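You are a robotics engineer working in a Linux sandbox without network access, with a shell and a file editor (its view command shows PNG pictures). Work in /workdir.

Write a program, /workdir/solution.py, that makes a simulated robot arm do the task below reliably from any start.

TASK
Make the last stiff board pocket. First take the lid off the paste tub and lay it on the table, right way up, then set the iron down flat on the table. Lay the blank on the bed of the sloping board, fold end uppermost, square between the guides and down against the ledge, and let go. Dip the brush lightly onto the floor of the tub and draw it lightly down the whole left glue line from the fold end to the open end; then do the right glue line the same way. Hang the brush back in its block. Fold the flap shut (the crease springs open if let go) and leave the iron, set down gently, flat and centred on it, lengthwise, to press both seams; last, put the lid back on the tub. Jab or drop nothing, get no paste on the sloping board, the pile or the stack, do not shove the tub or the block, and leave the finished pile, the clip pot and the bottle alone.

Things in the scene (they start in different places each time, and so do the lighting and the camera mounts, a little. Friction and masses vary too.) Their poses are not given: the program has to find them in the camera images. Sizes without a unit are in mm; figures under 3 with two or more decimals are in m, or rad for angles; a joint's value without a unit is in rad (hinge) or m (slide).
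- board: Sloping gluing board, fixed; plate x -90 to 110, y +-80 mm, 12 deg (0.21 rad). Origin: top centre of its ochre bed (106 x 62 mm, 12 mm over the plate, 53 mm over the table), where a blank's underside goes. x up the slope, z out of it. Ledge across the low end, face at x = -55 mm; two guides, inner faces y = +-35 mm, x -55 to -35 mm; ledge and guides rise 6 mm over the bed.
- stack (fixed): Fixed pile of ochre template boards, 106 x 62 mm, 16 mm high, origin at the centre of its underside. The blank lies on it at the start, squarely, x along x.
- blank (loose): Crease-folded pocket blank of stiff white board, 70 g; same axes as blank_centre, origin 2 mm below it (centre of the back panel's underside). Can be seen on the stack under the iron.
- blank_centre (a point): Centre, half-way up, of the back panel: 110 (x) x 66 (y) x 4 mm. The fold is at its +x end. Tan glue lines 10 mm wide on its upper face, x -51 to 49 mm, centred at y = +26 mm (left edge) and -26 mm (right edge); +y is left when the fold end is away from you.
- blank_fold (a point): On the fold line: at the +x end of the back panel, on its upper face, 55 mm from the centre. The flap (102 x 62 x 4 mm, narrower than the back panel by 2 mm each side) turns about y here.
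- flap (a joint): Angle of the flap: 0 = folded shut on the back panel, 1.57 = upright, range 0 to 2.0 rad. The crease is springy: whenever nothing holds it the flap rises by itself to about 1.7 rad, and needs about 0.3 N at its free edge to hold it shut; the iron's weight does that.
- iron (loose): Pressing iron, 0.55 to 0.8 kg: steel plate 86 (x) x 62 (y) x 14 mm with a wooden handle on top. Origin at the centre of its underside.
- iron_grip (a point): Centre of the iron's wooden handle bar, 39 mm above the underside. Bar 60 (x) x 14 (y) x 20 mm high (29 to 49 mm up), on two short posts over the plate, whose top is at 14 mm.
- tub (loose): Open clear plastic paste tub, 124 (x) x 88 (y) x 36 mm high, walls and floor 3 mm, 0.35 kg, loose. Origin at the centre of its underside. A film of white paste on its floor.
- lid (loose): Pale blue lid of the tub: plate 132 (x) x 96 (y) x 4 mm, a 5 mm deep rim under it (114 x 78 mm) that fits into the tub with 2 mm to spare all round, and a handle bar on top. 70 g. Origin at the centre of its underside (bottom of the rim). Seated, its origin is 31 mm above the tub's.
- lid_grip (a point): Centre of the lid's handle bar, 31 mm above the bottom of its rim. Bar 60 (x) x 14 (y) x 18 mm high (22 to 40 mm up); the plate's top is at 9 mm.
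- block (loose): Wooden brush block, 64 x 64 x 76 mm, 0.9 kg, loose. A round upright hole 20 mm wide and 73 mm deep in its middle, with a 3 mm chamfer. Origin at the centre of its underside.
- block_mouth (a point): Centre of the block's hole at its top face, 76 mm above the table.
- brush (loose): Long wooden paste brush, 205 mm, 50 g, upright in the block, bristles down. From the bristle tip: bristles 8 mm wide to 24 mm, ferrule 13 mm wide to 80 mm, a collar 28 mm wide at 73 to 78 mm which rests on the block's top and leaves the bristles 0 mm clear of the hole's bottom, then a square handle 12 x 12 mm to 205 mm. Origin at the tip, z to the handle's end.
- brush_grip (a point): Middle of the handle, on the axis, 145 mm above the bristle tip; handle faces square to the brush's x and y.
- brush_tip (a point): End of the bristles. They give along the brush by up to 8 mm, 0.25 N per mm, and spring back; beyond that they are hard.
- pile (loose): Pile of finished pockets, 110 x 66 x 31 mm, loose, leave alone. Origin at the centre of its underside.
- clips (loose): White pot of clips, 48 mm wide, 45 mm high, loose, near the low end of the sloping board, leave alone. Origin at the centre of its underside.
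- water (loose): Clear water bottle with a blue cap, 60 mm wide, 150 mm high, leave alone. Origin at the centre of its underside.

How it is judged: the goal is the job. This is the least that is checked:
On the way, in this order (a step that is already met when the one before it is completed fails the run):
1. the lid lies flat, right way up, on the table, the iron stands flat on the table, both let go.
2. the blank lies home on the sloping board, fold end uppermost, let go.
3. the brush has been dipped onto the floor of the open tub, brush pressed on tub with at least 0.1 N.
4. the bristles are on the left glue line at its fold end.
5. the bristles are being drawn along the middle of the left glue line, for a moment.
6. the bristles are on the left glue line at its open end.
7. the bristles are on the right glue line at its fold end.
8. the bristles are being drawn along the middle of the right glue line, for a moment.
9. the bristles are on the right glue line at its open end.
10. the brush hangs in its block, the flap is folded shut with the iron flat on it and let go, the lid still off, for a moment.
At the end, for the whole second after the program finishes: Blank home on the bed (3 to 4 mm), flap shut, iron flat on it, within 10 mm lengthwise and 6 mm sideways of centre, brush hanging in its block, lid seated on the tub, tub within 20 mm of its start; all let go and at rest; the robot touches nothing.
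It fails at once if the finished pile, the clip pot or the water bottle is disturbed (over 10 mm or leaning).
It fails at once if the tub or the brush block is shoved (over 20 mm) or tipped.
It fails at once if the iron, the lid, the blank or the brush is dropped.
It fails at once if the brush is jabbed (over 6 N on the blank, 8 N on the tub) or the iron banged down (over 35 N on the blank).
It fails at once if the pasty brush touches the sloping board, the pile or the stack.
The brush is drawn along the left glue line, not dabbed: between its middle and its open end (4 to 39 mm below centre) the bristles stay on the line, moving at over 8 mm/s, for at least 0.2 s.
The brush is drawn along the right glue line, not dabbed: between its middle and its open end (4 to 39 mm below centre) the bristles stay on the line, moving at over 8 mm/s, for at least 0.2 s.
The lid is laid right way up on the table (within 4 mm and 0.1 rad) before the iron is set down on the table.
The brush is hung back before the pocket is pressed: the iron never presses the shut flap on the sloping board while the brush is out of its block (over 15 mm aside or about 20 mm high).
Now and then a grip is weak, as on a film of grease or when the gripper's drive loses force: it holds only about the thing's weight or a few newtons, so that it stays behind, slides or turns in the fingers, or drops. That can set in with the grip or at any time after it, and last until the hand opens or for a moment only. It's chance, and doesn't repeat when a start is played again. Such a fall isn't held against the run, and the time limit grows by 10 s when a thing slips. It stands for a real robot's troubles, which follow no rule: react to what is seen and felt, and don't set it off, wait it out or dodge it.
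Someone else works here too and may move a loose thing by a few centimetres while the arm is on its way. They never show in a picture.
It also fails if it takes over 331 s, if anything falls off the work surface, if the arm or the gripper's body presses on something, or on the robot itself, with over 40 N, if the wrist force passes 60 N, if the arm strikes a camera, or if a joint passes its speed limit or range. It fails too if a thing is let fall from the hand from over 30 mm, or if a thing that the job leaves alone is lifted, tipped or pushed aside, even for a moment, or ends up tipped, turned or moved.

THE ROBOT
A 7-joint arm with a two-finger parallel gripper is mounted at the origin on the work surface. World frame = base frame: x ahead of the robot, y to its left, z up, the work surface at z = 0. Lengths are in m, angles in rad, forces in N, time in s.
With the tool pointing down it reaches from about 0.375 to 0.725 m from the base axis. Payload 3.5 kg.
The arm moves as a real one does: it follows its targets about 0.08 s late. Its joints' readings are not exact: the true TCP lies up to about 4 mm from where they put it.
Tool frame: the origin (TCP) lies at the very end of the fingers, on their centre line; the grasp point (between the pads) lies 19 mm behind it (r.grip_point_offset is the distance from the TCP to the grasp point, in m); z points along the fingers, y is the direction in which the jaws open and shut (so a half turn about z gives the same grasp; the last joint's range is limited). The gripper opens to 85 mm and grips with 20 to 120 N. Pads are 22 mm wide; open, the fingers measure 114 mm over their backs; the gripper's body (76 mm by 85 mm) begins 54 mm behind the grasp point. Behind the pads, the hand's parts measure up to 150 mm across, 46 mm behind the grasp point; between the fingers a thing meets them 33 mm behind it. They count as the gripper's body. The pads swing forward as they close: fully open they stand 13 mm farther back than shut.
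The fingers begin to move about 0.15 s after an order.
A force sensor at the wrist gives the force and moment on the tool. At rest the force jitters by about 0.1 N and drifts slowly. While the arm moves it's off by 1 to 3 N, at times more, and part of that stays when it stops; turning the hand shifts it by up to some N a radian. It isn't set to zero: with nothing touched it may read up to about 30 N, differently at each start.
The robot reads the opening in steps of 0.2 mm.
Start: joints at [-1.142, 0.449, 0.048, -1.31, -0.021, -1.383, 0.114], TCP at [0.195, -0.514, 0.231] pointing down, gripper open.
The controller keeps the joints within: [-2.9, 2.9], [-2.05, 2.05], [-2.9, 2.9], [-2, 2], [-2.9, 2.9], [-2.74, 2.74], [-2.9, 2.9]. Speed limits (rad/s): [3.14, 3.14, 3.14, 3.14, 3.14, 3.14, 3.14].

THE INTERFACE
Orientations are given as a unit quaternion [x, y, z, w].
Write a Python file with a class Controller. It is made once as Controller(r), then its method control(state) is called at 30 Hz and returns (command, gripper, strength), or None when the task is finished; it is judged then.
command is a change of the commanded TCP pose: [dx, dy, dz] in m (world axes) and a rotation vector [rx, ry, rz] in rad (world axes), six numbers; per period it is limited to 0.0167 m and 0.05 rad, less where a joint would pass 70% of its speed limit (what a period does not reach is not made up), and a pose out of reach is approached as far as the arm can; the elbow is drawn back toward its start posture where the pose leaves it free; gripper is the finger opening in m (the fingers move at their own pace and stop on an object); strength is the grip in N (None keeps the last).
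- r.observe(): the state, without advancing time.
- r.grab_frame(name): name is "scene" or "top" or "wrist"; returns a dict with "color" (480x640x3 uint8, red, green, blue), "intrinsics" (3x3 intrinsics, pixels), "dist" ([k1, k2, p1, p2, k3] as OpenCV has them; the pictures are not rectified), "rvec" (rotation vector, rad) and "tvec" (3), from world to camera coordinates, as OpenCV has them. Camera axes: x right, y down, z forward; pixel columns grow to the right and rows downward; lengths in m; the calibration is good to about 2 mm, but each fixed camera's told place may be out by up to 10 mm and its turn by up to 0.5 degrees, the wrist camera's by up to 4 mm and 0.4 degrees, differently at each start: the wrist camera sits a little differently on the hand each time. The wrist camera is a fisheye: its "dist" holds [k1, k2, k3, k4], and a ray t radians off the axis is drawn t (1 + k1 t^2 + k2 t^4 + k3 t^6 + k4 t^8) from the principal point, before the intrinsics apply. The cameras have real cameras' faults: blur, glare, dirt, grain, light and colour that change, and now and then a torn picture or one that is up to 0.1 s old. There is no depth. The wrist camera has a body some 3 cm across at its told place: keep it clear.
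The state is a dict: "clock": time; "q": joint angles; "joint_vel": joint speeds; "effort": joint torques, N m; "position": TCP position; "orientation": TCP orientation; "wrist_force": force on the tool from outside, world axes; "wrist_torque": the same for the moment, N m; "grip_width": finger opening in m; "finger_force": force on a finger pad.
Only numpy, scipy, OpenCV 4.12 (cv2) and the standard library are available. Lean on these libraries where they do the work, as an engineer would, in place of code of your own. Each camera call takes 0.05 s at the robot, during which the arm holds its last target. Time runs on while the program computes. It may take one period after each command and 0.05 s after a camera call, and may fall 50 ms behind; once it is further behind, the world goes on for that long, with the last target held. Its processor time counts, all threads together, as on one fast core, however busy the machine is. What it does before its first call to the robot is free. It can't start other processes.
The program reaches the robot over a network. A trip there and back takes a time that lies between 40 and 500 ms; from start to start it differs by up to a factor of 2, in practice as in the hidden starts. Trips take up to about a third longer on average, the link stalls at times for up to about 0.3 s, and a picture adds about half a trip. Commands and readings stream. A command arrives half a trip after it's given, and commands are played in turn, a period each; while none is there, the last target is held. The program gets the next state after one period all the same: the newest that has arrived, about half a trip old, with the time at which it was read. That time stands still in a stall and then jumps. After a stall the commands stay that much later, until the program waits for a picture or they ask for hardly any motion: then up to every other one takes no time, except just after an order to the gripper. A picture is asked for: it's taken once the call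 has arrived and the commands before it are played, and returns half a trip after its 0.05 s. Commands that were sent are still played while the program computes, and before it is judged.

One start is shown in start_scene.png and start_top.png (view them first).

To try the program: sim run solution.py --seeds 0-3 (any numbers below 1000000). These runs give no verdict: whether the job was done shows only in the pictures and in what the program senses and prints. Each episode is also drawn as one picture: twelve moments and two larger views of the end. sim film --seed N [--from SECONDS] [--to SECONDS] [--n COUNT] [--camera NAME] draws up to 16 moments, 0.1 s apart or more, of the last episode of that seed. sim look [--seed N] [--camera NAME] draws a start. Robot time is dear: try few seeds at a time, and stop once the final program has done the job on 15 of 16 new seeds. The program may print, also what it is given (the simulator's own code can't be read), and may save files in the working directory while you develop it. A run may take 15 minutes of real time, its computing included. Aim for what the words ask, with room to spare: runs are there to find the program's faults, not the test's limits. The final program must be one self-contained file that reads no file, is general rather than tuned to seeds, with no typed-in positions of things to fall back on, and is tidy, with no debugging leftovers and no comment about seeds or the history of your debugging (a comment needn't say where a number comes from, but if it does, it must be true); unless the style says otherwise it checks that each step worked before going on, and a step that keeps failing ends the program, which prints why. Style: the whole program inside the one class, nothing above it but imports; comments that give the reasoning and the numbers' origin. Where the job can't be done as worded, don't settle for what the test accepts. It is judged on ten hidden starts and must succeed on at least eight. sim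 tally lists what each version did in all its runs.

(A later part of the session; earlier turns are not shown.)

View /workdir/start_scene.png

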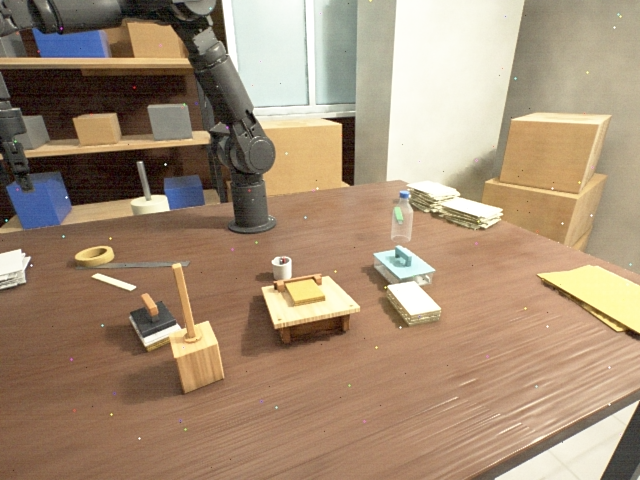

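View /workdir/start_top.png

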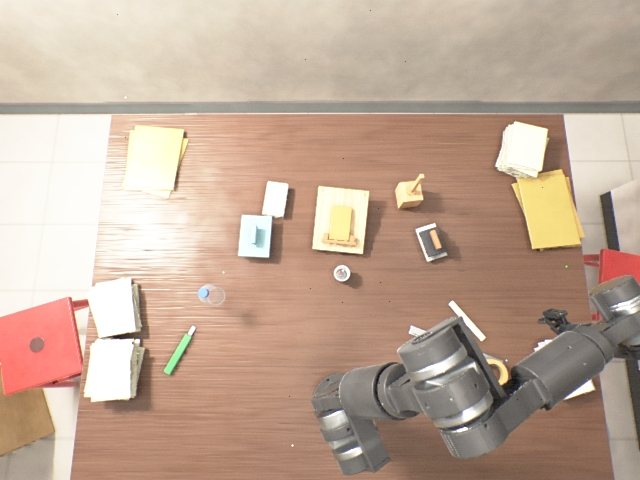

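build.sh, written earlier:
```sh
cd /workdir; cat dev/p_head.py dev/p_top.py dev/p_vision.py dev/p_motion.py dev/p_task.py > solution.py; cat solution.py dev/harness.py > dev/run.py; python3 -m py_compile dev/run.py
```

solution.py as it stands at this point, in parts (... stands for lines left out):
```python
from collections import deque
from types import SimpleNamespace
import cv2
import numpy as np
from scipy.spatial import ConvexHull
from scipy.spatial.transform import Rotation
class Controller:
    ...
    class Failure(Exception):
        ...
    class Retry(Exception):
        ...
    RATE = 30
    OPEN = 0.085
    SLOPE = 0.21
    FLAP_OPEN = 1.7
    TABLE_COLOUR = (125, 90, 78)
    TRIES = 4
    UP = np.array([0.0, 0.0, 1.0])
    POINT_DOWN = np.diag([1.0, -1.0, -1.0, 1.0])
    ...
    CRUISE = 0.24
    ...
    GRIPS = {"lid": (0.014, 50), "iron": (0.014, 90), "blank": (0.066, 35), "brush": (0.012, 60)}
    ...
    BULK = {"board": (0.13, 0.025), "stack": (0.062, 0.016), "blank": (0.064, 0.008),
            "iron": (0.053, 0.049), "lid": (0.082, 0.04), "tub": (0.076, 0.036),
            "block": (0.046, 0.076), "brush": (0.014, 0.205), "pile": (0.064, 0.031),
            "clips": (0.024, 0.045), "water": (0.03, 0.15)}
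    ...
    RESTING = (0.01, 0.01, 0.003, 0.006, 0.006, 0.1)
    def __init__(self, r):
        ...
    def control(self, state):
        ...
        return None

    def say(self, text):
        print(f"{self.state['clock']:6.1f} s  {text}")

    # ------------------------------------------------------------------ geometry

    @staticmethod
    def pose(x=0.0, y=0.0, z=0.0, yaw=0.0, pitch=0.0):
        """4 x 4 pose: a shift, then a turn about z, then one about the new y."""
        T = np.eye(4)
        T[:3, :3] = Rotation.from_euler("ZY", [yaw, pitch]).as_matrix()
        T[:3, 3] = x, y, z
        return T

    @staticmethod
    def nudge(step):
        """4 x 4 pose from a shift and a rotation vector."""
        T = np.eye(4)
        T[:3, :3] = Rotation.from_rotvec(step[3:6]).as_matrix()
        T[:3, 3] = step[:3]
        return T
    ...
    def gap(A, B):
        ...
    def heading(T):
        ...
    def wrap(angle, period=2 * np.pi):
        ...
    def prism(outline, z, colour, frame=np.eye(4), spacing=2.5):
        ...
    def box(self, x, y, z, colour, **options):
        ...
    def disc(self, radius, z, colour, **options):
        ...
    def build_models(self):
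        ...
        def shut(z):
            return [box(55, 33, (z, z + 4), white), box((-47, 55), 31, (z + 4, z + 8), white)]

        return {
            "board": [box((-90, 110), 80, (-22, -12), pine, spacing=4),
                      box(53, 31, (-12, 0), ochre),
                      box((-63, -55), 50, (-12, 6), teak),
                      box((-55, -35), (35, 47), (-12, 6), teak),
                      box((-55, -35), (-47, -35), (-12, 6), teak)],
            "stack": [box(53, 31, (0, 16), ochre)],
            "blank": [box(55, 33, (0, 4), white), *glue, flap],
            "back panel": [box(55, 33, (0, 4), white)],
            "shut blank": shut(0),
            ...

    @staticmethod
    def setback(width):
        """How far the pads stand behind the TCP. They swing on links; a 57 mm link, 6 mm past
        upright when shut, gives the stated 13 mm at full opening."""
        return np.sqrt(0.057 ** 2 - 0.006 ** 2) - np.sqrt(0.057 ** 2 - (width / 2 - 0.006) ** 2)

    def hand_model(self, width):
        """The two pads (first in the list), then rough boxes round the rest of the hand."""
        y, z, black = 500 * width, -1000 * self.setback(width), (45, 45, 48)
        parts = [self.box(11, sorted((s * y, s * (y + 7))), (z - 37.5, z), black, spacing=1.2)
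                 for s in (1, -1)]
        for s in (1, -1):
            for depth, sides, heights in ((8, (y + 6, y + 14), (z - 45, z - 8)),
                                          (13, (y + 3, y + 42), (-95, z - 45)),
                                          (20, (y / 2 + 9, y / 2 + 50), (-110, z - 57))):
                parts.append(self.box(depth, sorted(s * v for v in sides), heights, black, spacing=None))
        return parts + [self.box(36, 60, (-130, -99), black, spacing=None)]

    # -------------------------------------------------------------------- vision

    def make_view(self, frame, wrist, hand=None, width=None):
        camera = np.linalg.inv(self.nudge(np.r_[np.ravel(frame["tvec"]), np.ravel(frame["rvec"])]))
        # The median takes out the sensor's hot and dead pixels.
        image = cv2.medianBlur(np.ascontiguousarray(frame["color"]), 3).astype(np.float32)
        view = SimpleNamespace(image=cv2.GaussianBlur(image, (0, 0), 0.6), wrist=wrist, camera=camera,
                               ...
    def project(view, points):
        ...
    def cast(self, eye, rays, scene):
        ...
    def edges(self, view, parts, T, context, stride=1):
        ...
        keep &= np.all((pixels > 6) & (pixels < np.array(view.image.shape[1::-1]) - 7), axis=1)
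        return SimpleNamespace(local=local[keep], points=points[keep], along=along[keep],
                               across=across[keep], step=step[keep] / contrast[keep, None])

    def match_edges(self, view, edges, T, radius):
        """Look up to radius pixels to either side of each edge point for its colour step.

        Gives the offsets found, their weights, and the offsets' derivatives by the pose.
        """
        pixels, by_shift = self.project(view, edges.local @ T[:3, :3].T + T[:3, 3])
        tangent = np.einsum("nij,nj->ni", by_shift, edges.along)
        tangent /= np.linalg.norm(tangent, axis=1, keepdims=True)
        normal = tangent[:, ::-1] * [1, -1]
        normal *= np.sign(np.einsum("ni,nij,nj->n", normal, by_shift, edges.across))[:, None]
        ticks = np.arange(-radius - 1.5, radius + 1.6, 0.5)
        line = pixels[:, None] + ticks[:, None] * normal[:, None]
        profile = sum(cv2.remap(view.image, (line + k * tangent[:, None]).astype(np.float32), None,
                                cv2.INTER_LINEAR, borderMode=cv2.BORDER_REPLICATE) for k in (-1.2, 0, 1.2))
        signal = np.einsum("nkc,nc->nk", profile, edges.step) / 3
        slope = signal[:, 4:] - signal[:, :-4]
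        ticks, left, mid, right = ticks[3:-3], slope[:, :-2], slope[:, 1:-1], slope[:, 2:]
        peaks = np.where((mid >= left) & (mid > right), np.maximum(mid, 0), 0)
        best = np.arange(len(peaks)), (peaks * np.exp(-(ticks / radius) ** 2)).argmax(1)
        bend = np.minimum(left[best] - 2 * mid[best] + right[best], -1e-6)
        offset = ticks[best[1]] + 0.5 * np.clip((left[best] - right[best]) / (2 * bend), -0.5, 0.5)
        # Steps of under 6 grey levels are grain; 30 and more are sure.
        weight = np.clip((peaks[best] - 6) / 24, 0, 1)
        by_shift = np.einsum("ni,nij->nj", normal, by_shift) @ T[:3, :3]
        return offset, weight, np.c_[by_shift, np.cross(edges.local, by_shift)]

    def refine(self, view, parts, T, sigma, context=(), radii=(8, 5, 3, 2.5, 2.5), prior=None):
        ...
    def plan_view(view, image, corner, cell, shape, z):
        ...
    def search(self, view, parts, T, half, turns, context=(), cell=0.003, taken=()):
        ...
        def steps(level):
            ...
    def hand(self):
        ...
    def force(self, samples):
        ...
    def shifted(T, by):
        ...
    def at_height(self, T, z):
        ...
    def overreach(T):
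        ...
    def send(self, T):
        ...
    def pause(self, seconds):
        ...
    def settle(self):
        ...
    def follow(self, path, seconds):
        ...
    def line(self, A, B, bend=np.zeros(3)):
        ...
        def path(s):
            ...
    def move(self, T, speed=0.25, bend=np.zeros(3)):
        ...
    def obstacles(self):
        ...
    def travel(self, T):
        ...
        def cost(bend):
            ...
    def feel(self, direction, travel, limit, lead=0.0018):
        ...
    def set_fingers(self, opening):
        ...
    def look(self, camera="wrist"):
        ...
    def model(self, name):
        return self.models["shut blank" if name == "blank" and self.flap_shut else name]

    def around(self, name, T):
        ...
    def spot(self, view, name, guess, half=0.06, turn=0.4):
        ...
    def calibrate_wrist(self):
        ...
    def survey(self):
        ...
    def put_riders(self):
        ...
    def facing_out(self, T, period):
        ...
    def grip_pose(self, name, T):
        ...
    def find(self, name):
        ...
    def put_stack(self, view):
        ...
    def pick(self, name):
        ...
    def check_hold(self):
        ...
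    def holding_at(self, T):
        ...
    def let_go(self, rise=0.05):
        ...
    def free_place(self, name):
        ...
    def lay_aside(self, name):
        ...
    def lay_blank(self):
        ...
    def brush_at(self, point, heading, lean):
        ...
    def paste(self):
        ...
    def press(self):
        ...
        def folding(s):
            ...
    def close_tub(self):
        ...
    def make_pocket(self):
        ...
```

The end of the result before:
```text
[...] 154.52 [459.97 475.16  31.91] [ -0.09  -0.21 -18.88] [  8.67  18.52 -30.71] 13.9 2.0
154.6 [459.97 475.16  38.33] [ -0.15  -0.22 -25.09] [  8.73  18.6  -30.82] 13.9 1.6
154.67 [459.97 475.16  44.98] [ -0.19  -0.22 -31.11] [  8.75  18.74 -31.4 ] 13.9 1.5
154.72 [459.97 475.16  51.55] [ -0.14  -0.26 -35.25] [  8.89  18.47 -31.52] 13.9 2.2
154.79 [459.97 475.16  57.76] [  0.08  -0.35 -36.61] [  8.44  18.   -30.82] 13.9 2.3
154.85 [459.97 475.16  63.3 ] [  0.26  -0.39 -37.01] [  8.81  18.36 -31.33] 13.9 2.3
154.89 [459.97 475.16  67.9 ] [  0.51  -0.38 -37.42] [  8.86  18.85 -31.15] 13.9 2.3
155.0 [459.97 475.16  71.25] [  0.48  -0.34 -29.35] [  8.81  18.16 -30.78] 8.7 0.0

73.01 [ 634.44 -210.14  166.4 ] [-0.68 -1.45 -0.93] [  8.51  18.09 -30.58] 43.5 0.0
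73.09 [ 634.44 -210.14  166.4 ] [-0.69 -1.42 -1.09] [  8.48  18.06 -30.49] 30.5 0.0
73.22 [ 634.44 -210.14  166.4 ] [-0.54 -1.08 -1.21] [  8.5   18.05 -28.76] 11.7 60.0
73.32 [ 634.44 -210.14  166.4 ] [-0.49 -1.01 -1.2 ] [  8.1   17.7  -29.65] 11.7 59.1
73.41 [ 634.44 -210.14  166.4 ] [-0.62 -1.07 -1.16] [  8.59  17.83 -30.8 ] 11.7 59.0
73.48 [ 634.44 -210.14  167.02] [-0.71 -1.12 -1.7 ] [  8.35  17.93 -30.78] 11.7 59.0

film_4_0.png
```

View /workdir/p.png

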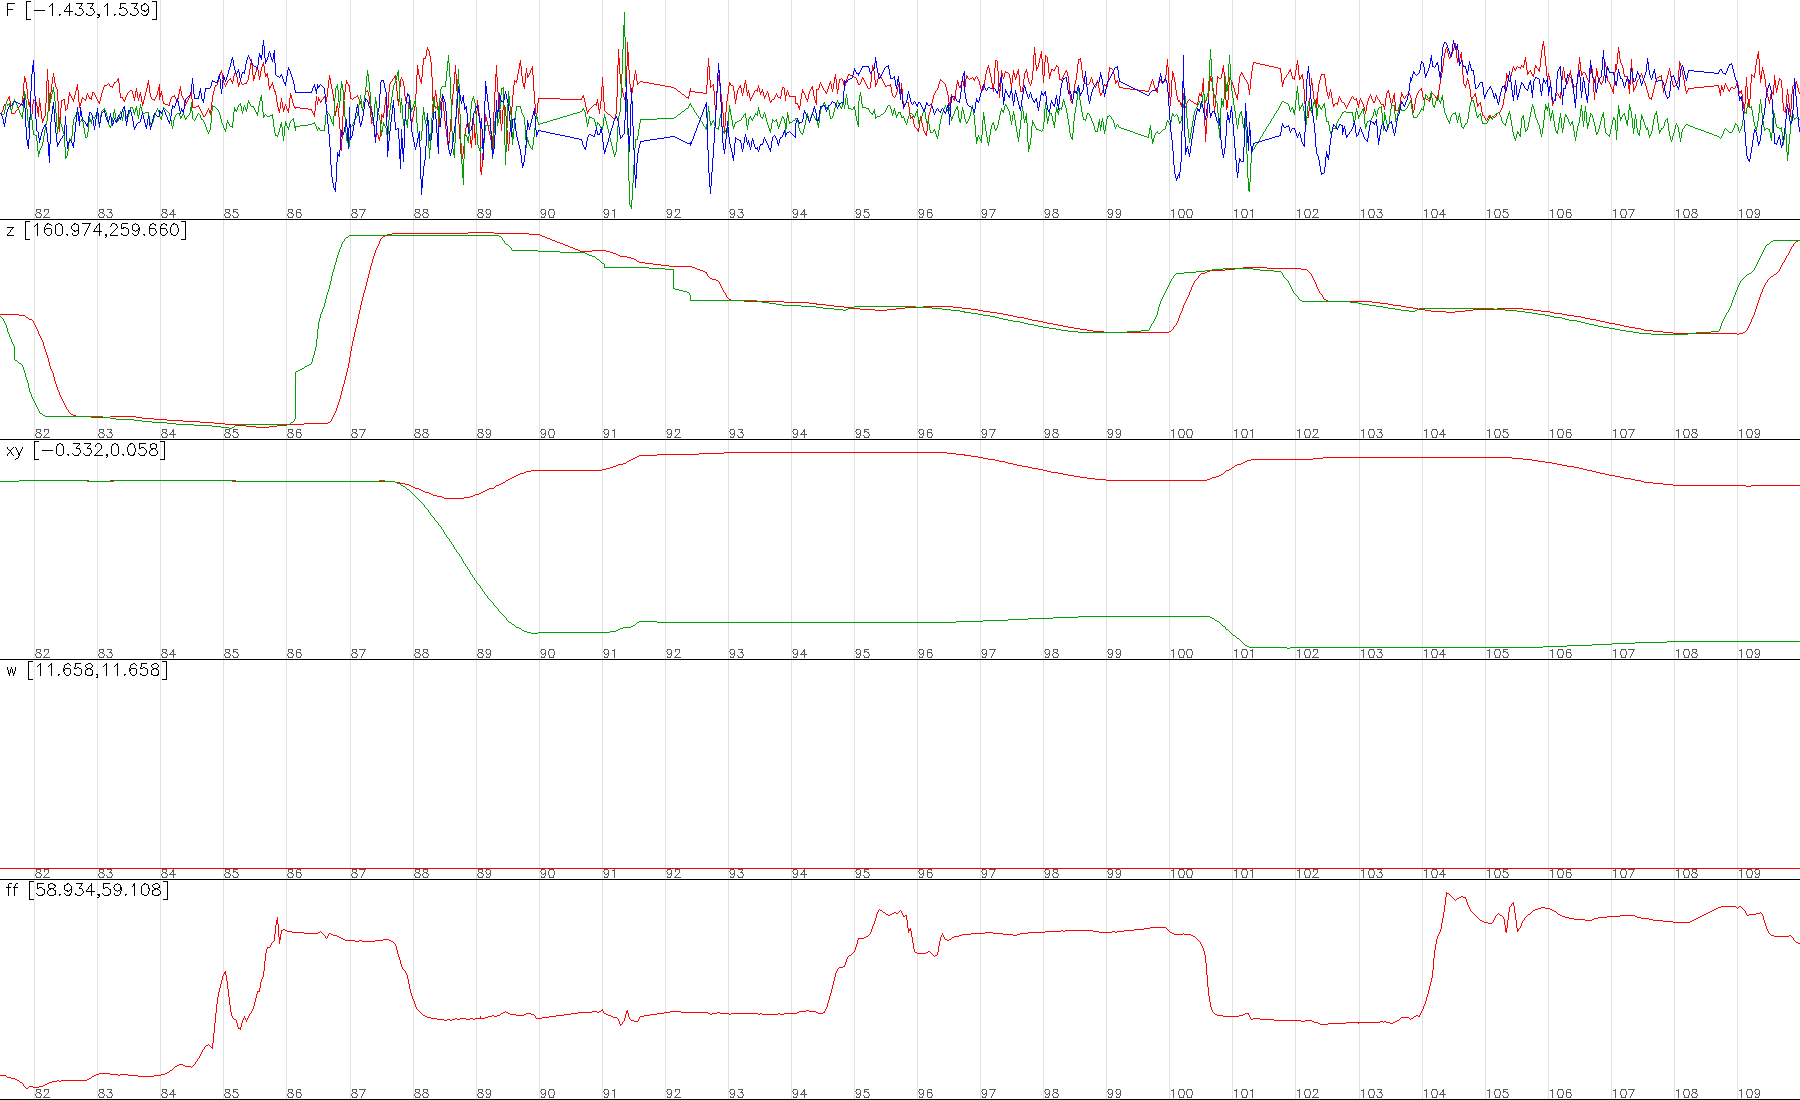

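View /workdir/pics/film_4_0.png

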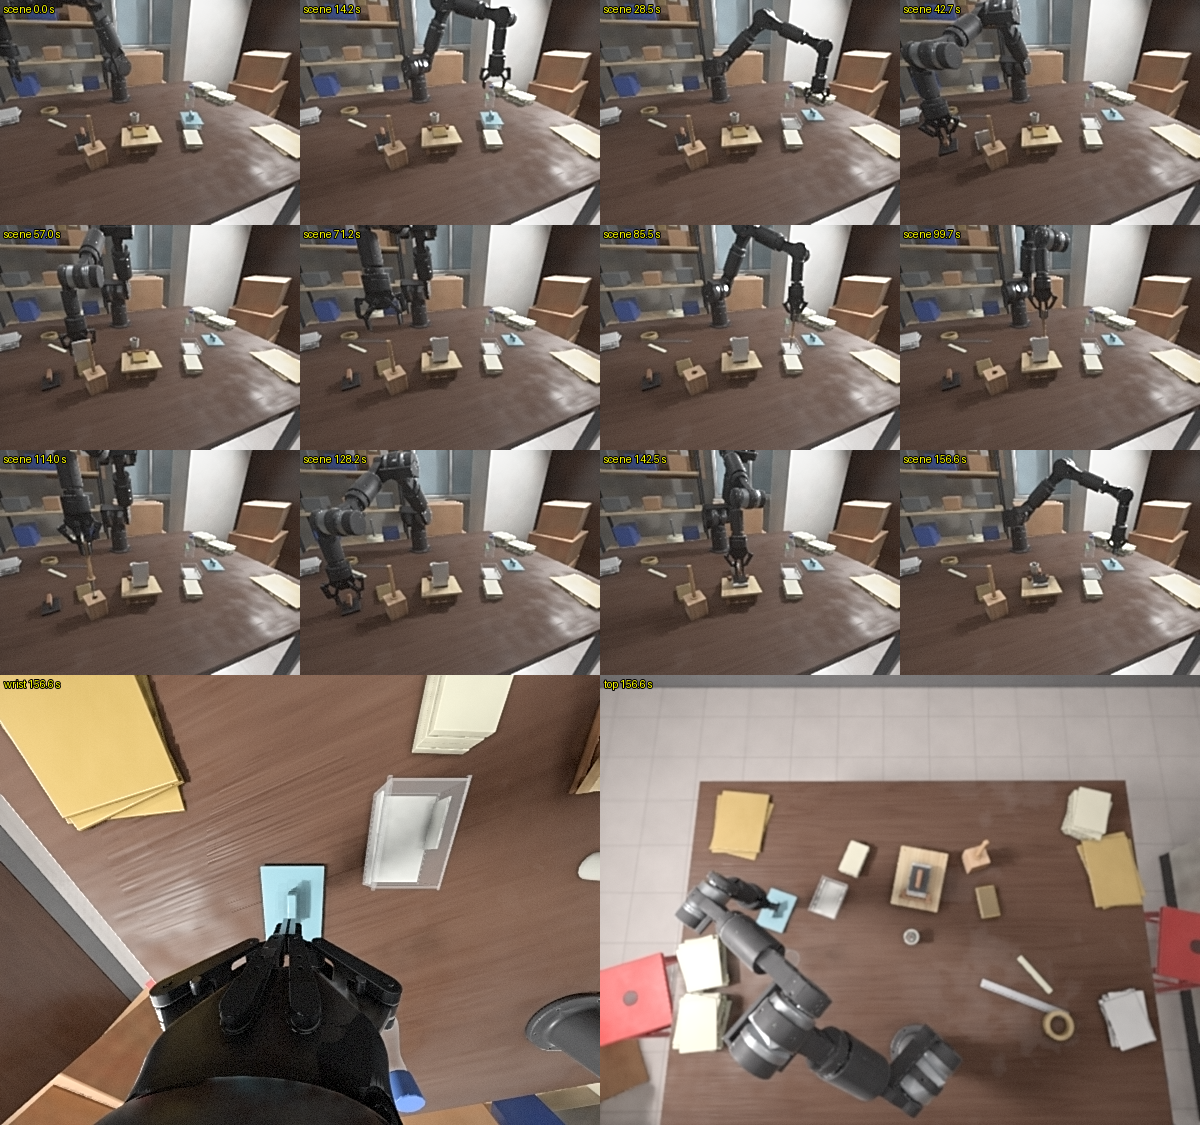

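```bash
cd /workdir; python3 - <<'E'
exec(open('dev/ed.py').read())
between(V,'    @staticmethod\n    def prism','    @staticmethod\n    def setback','''    @staticmethod
    def prism(outline, z, colour, frame=np.eye(4), spacing=2.5):
        """A convex part from its outline and heights in mm, with points along its edges.

        A part without a colour is a veil: no edge that it hides or borders on is used.
        """
        n = len(outline)
        corners = np.array([[*xy, h] for h in z for xy in outline]) / 1000
        corners = corners @ frame[:3, :3].T + frame[:3, 3]
        pairs = [(k + i, k + (i + 1) % n) for k in (0, n) for i in range(n)]
        if n == 4:
            pairs += [(i, i + n) for i in range(n)]
        points, along = [np.zeros((0, 3))], [np.zeros((0, 3))]
        for a, b in pairs if colour else []:
            edge = corners[b] - corners[a]
            length = np.linalg.norm(edge)
            count = max(1, int(1000 * length / spacing) - 1)
            points.append(corners[a] + np.outer(np.linspace(0, 1, count + 2)[1:-1], edge))
            along.append(np.tile(edge / length, (count, 1)))
        return SimpleNamespace(planes=np.unique(ConvexHull(corners).equations.round(7), axis=0),
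                               points=np.vstack(points), along=np.vstack(along),
                               colour=np.array(colour or [np.nan] * 3, float))

    def box(self, x, y, z, colour=None, **options):
        """x and y are half sizes, or pairs of limits like z."""
        x, y = [(-v, v) if np.isscalar(v) else sorted(v) for v in (x, y)]
        outline = [(x[0], y[0]), (x[1], y[0]), (x[1], y[1]), (x[0], y[1])]
        return self.prism(outline, z, colour, **options)

    def disc(self, radius, z, colour=None, sides=20):
        turn = np.linspace(0, 2 * np.pi, sides, endpoint=False)
        return self.prism(radius * np.c_[np.cos(turn), np.sin(turn)], z, colour)

    def build_models(self):
        """Sizes in mm are the task's; those it does not give, and the colours, are read off
        pictures. A colour only says which way the picture should change across an edge."""
        box, disc = self.box, self.disc
        white, ochre, pine = (245, 245, 245), (215, 180, 85), (245, 220, 170)
        beech, teak, tan = (235, 190, 135), (205, 140, 100), (225, 200, 155)
        blue, steel, clear = (150, 205, 220), (78, 80, 88), (190, 175, 170)

        # The iron's edges are bevelled and shine, so it shows a little smaller than it is.
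        iron = [box(41.7, 29.7, (1, 13.5), steel), box(29.3, 6.7, (30, 48.3), teak)]
        panel = box(55, 33, (0, 4), white)
        glue = [box((-51, 49), (y - 5, y + 5), (4, 4.1), tan, spacing=6) for y in (26, -26)]
        # The open flap's angle changes with the blank's tilt, so a wedge veils all it may cover.
        flap = self.prism([(54, 4), (54, 109), (90, 109), (61, 4)], (-32, 32), None,
                          frame=self.nudge([0, 0, 0, np.pi / 2, 0, 0]))

        def shut(z):
            return [box(55, 33, (z, z + 4), white), box((-47, 55), 31, (z + 4, z + 8), white)]

        return {
            "board": [box((-90, 110), 80, (-22, -12), pine, spacing=4),
                      box(53, 31, (-12, 0), ochre),
                      box((-63, -55), 50, (-12, 6), teak),
                      *[box((-55, -35), (35 * s, 47 * s), (-12, 6), teak) for s in (1, -1)]],
            "stack": [box(53, 31, (0, 16), ochre)],
            "blank": [panel, *glue, flap],
            "back panel": [panel],
            "shut blank": shut(0),
            "iron": iron,
            "iron on blank": iron + shut(-8),
            "lid": [box(66, 48, (5, 9), blue), box(29.3, 6.7, (23, 39.3), blue)],
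            # Of the clear walls only the rim shows well; the paste makes the floor white.
            "tub": [box(59, 41, (3, 3.1), white, spacing=6),
                    *[box(62, (41 * s, 44 * s), (35.9, 36), clear, spacing=5) for s in (1, -1)],
                    *[box((59 * s, 62 * s), 41, (35.9, 36), clear, spacing=5) for s in (1, -1)]],
            "block": [box(32, 32, (0, 76), beech)],
            "brush": [box(5.7, 5.7, (80, 204.5), beech, spacing=4), disc(14, (73, 78), beech, sides=32)],
            "pile": [box(55, 33, (0, 31), white)],
            "clips": [disc(24, (0, 45), white), disc(20, (44, 45.5), (110, 105, 105))],
            "water": [disc(15, (135, 150), (70, 110, 220))],
        }

''')
between(V,'    def hand_model','    # -------------------------------------------------------------------- vision','''    def hand_model(self, width):
        """The two pads, then veils that match the rest of the hand's outline in the wrist camera."""
        y, z = 500 * width, -1000 * self.setback(width)
        parts = [self.box(11, (s * y, s * (y + 7)), (z - 37.5, z), (45, 45, 48), spacing=1.2) for s in (1, -1)]
        for s in (1, -1):
            parts += [self.box(8, (s * (y + 6), s * (y + 14)), (z - 45, z - 8)),
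                      self.box(13, (s * (y + 3), s * (y + 42)), (-95, z - 45)),
                      self.box(20, (s * (y / 2 + 9), s * (y / 2 + 50)), (-110, z - 57))]
        return parts + [self.box(36, 60, (-130, -99))]

''')
between(V,'        signal = np.einsum("nkc','    @staticmethod\n    def plan_view','''        profile /= 3
        signal = np.einsum("nkc,nc->nk", profile, edges.step)
        slope = signal[:, 4:] - signal[:, :-4]
        ticks, left, mid, right = ticks[3:-3], slope[:, :-2], slope[:, 1:-1], slope[:, 2:]
        peaks = np.where((mid >= left) & (mid > right), np.maximum(mid, 0), 0)
        rows, best = np.arange(len(peaks)), (peaks * np.exp(-(ticks / radius) ** 2)).argmax(1)
        bend = np.minimum((left - 2 * mid + right)[rows, best], -1e-6)
        offset = ticks[best] + 0.5 * np.clip((left - right)[rows, best] / (2 * bend), -0.5, 0.5)
        # Blur makes bright things swell: by about 0.2 pixels, and by 0.5 more where overexposed.
        before, after = profile[rows, best], profile[rows, best + 6]
        darkward = np.sign((before - after).sum(1))
        offset -= darkward * (0.2 + 0.5 * np.clip((np.maximum(before, after) - 235) / 15, 0, 1).mean(1))
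        # Steps of under 6 grey levels are grain; 30 and more are sure.
        weight = np.clip((peaks[rows, best] - 6) / 24, 0, 1)
        by_shift = np.einsum("ni,nij->nj", normal, by_shift) @ T[:3, :3]
        return offset, weight, np.c_[by_shift, np.cross(edges.local, by_shift), darkward]

    def refine(self, view, parts, T, sigma, context=(), radii=(8, 5, 3, 2.5, 2.5)):
        """Fit a model's pose to the picture's edges by reweighted Gauss-Newton steps.

        sigma is how far the pose may lie from T, in its own axes; a seventh unknown takes up what
        is left of the swelling. Gives the pose and the share of edge points that lie on an edge.
        """
        prior, stiffness = T, 1 / np.square([*sigma, 0.3])
        swell, quality = 0.0, 0.0
        for radius in radii:
            edges = self.edges(view, parts, T, context)
            if len(edges.local) < 12:
                return T, 0.0
            offset, weight, jacobian = self.match_edges(view, edges, T, radius)
            offset -= jacobian[:, 6] * swell
            # Neighbouring points share their errors, so all together count as 150 at most.
            worth = weight * min(1, 150 / len(weight))
            state, step = np.r_[self.gap(prior, T), swell], np.zeros(7)
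            for scale in (radius / 2, radius / 3, radius / 4, radius / 4):
                w = worth / (1 + ((offset - jacobian @ step) / scale) ** 2) ** 2
                step = np.linalg.solve(jacobian.T * w @ jacobian + np.diag(stiffness),
                                       jacobian.T @ (w * offset) - stiffness * state)
            T, swell = T @ self.nudge(step), swell + step[6]
            quality = np.mean((np.abs(offset - jacobian @ step) < 1.2) & (weight > 0.15))
        return T, quality

''')
sub(V,"Gives the offsets found, their weights, and the offsets' derivatives by the pose.","Gives the offsets found, their weights, and their derivatives by the pose and by swelling.")
E
sh dev/build.sh; cat > dev/t8.py <<'E'
exec(open('dev/vt.py').read())
d=load(9323); ims=[]
S=(.01,.01,.002,.005,.005,.1)
def go(i,name,T,sig=S,ctx=None,sh=False):
    v=mv(d['frame'][i]); 
    if c.held: c.where[c.held]=v.hand@c.in_hand
    if T is None: T=v.hand@c.in_hand
    ctx=c.around(name.split()[-1],T) if ctx is None else ctx
    R,q=c.refine(v,M[name],T,sig,ctx); print(i,name,round(q,2),show(R),(c.gap(T,R)*1e3).round(1))
    if sh: ims.append(overlay(v,[(M[name],R,ctx)],d['frame'][i]['color'],txt=f'{i} {name}',pad=20))
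    return R
for i in (1,5,17,21,22,23,25,31,32): 
    B=go(i,'board',c.pose(.548,-.012,.051,-.204,-.21))
    if i==17: print(c.gap(B,go(i,'blank',B))*1e3)
for i in (8,9,20,33,34): go(i,'tub',c.pose(.5,.295,-.002,-.356),sh=i in(8,20,33))
go(6,'lid',c.pose(.5,.295,.029,-.356))
go(10,'shut blank',c.pose(.487,-.2515,.014,.15));go(14,'blank',c.pose(.487,-.2515,.014,.15));go(15,'blank',None)
for i in (10,): go(i,'iron',c.pose(.487,-.2515,.022,.15))
for i in (13,28): go(i,'iron',c.pose(.535,-.379,-.002,.14))
for i in (18,26,27): 
    T=go(i,'block',c.pose(.629,-.209,-.002,.28))
    if i!=26: go(i,'brush',T@c.pose(z=.003),(.002,.002,.001,.01,.01,.2),sh=True)
for i in (19,20,21,22,23,24,25,26): go(i,'brush',None,(.003,.002,.003,.01,.02,.02),sh=i in (19,20,22,25))
mont(ims)
E
python3 dev/t8.py
```

View /workdir/m.png

```text
1 board 0.73 [543.7 -11.7  50.7 -11.6 -12.    0. ] [-4.2 -0.6  0.6  0.4  0.6  1.5]
5 board 0.63 [547.6 -11.5  50.3 -11.6 -12.   -0. ] [-0.6  0.4 -0.6  0.   1.4  1.3]
17 board 0.7 [548.1 -11.7  51.  -11.5 -12.   -0. ] [-0.   0.3 -0.   0.3  0.2  2.5]
17 blank 0.98 [548.9 -12.2  51.  -11.8 -12.    0.1] [ 0.9 -0.4 -0.1  0.6  0.2 -4.2]
[ 0.88 -0.37 -0.14  0.62  0.16 -4.15]
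21 board 0.84 [548.1 -10.9  49.8 -11.6 -12.   -0. ] [-0.3  1.1 -1.1 -0.4  0.6  1.2]
22 board 0.99 [547.8 -10.9  50.1 -11.5 -12.   -0. ] [-0.6  1.1 -0.8  0.6  0.9  4. ]
23 board 0.82 [547.5 -11.6  50.2 -11.6 -12.    0.1] [-0.7  0.3 -0.7  1.4  0.   2.2]
25 board 0.74 [547.7 -11.4  50.7 -11.6 -12.   -0.1] [-0.5  0.5 -0.2 -0.7  0.   1.1]
31 board 0.92 [547.9 -12.1  49.8 -11.5 -12.   -0.1] [-0.3 -0.1 -1.1 -0.5  0.2  2.7]
32 board 0.77 [548.1 -11.8  50.9 -11.6 -11.9  -0. ] [ 0.   0.2 -0.1 -0.3  3.   1.6]
8 tub 0.62 [498.3 293.5  -3.7 -20.3   0.1  -0. ] [-1.1 -2.  -1.7 -0.2  1.6  1.4]
9 tub 0.64 [498.2 293.6  -3.7 -20.3   0.1  -0. ] [-1.2 -1.9 -1.7 -0.   1.4  1.1]
20 tub 0.78 [502.1 295.2   2.5 -20.3  -0.1  -0. ] [ 1.9  0.9  4.5 -0.5 -1.3  1.2]
33 tub 0.62 [500.6 294.   -0.1 -20.6  -0.1   0. ] [ 0.9 -0.8  1.9  0.3 -1.6 -3. ]
34 tub 0.62 [498.3 293.6  -3.7 -20.3   0.1  -0. ] [-1.2 -1.9 -1.7 -0.3  1.4  1. ]
6 lid 0.92 [499.7 294.9  28.  -20.4   0.2   0. ] [-0.2 -0.2 -1.   0.1  2.9  0.4]
10 shut blank 0.99 [ 486.3 -251.6   14.3    8.8    0.1   -0. ] [-0.7  0.   0.3 -0.1  1.   3.2]
14 blank 0.52 [ 486.2 -251.6   14.4    8.7   -0.     0. ] [-0.8  0.1  0.4  0.7 -0.   1. ]
15 blank 0.0 [ 487.3 -251.5   81.6    8.6    0.1    0.1] [-0. -0. -0. -0. -0. -0.]
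10 iron 0.56 [ 486.9 -250.9   20.8    8.4   -0.    -0. ] [ 0.   0.6 -1.2 -0.4 -0.4 -3.6]
13 iron 0.39 [ 534.3 -378.7   -3.6    6.5    0.    -0. ] [ -0.6   0.4  -1.6  -0.6   0.2 -26.7]
28 iron 0.5 [ 535.1 -378.7   -3.7    6.9   -0.    -0.1] [  0.1   0.3  -1.7  -1.   -0.1 -19.7]
18 block 0.81 [ 629.3 -208.4   -2.1   16.2    0.1   -0. ] [ 0.5  0.4 -0.1 -0.5  1.9  2.4]
18 brush 0.81 [ 629.5 -208.9    0.8   12.4    0.1    0.4] [  0.   -0.5  -0.2   7.2  -0.5 -65.4]
26 block 0.9 [ 629.6 -208.4   -2.2   16.2    0.2   -0. ] [ 0.7  0.4 -0.2 -0.1  2.8  2.7]
27 block 0.99 [ 629.2 -208.3   -2.    16.1    0.2    0.1] [ 0.4  0.6 -0.   1.8  3.1  1.8]
27 brush 0.72 [ 630.3 -207.5    0.9   18.6    0.4    0.4] [ 1.3  0.5 -0.1  5.5  4.2 42.9]
19 brush 0.63 [ 631.9 -210.    95.6    5.3    0.6    0.7] [ 1.3 -0.2 -0.5  5.7  0.7 -1.3]
20 brush 0.7 [498.9 294.5  55.8 -11.9   0.2   0.2] [ 0.   0.4 -1.5  5.7  1.8 -1.7]
21 brush 0.58 [544.7 -11.4  89.7 -11.9  -8.5   0.5] [ 0.   0.6 -0.9  7.6  1.5 -2.2]
22 brush 0.55 [596.3   5.4  86.2 -11.8 -15.8   0.3] [-1.   1.  -1.4  3.5  4.8 -0.4]
23 brush 0.66 [513.9  23.5  47.7 -11.8  -5.    0.3] [ 0.1  0.6 -1.2  4.7 -7.3 -2. ]
24 brush 0.63 [586.3 -47.3  86.7 -11.9 -15.9   0.3] [ 0.6 -0.2  0.   4.7  2.2 -0.7]
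25 brush 0.58 [504.  -28.3  48.1 -11.8  -4.7   0.4] [ 1.  -0.2 -0.2  5.5 -0.7 -2.4]
26 brush 0.56 [ 631.6 -210.    95.     5.3    0.5    0.6] [ 1.4 -0.5 -0.3  4.8 -2.2 -0.3]
```

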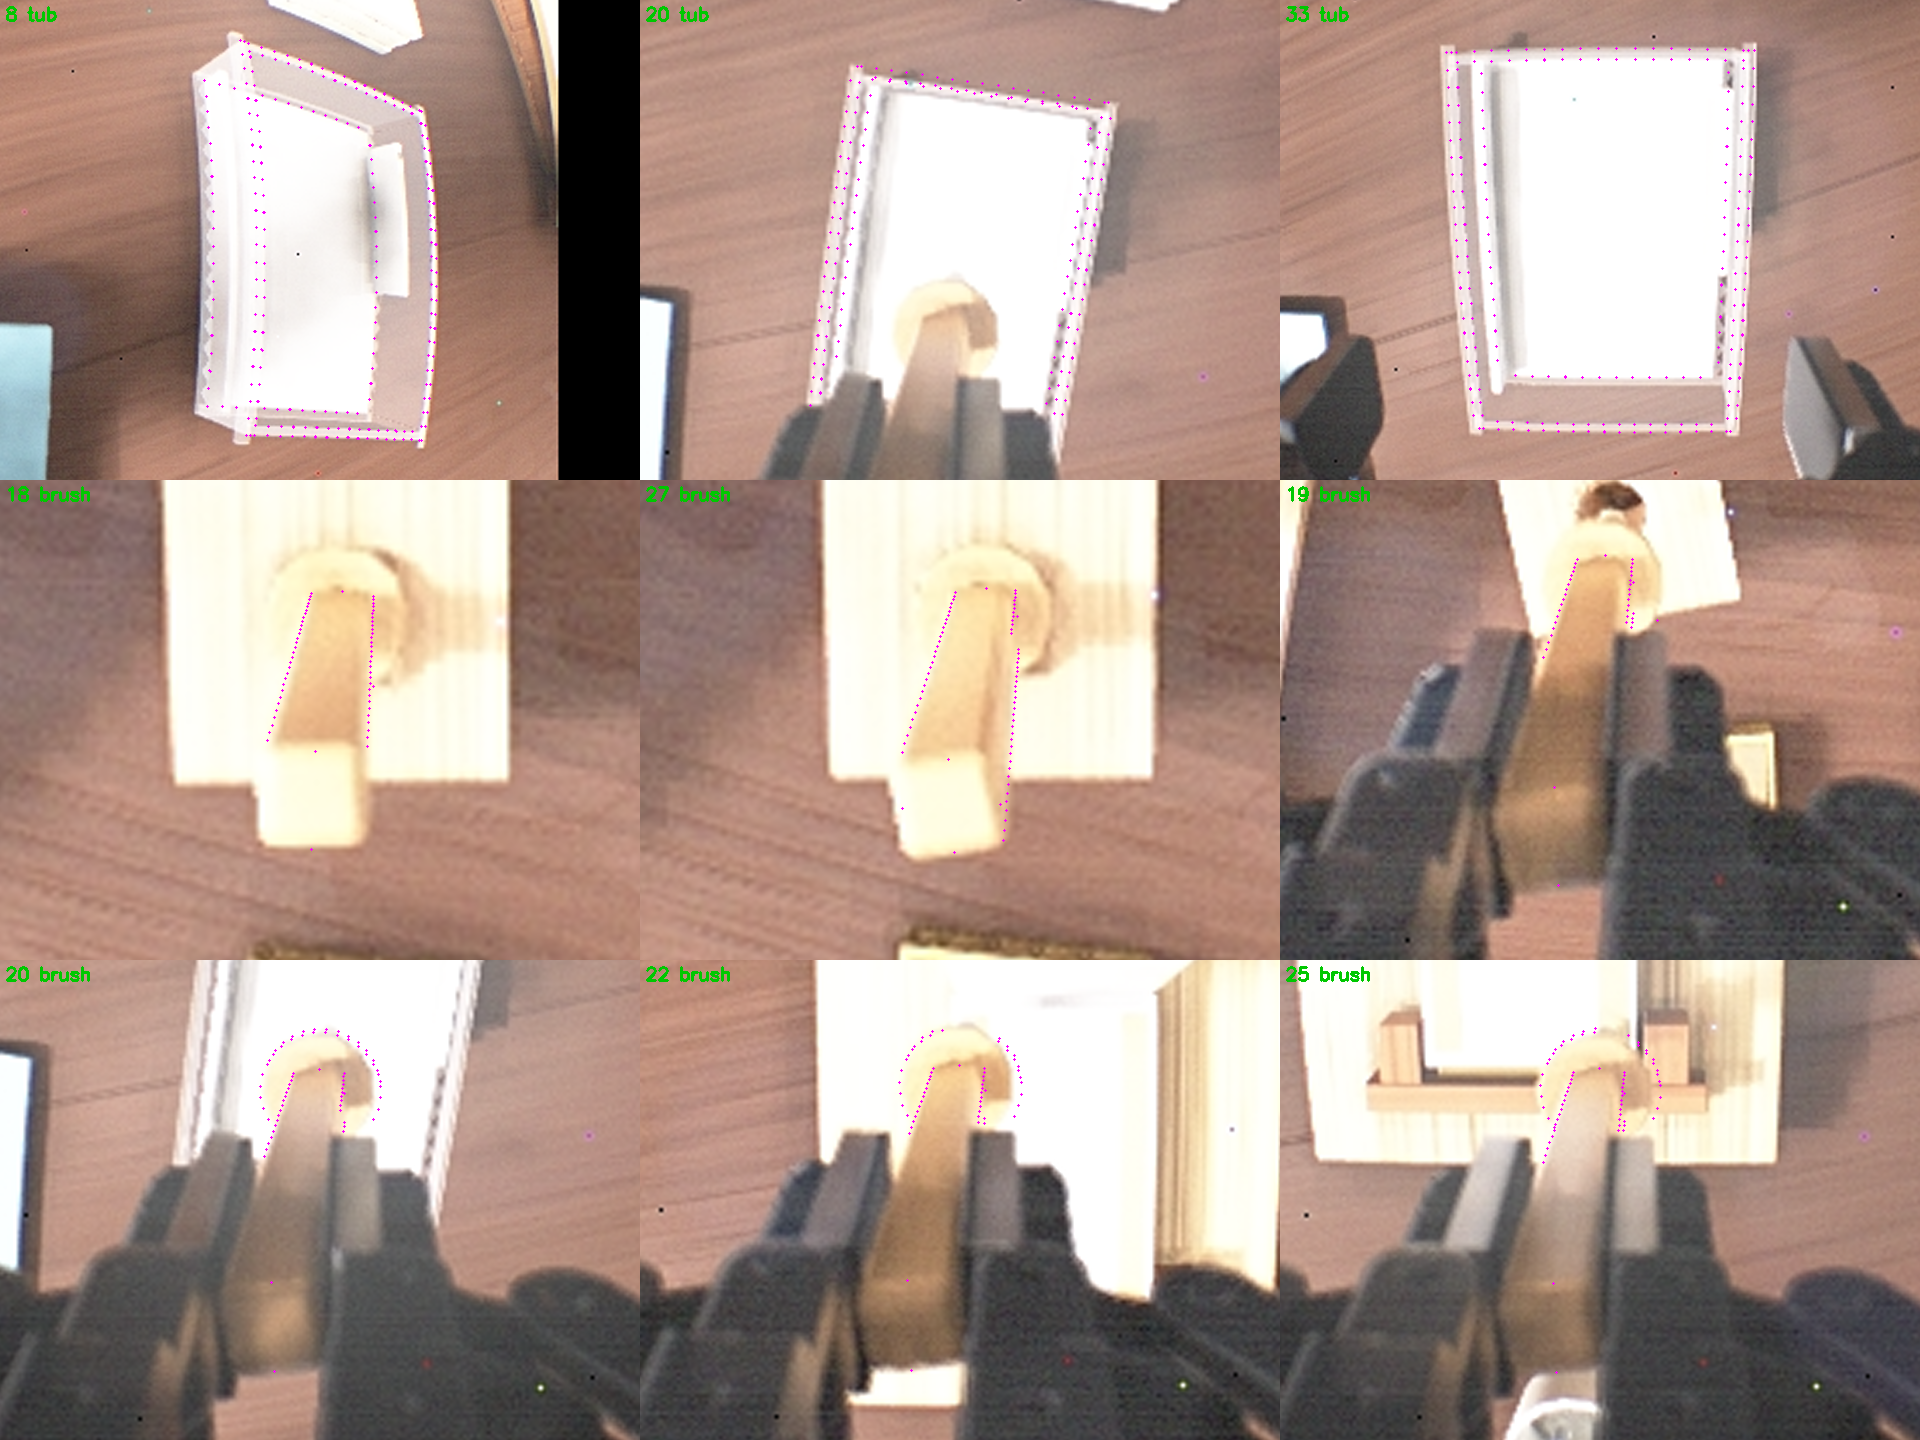

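```bash
cd /workdir; cat > dev/t9.py <<'E'
exec(open('dev/vt.py').read())
d=load(9323); ims=[]
S=c.pose(.4997,.2949,-.0028,-.356)
for i in (33,8,20):
  for z in (.036,.003):
    v=mv(d['frame'][i]); v.camera=np.linalg.inv(S)@v.camera
    p=c.plan_view(v,d['frame'][i]['color'].astype(np.float32),(-.08,-.06),.00025,(640,480),z)
    p=(255*(p/255)**1.8).astype(np.uint8)[...,::-1].copy()
    for hx,hy in((62,44),(59,41)):
        for sx in(-1,1):
            for sy in(-1,1):
                x,y=320+4*hx*sx,240+4*hy*sy
                cv2.line(p,(x,y-sy*25),(x,y-sy*45),(255,0,255),1); cv2.line(p,(x-sx*25,y),(x-sx*45,y),(255,0,255),1)
    ims.append(p)
mont(ims[::2]+ims[1::2])
E
python3 dev/t9.py
```

View /workdir/m.png

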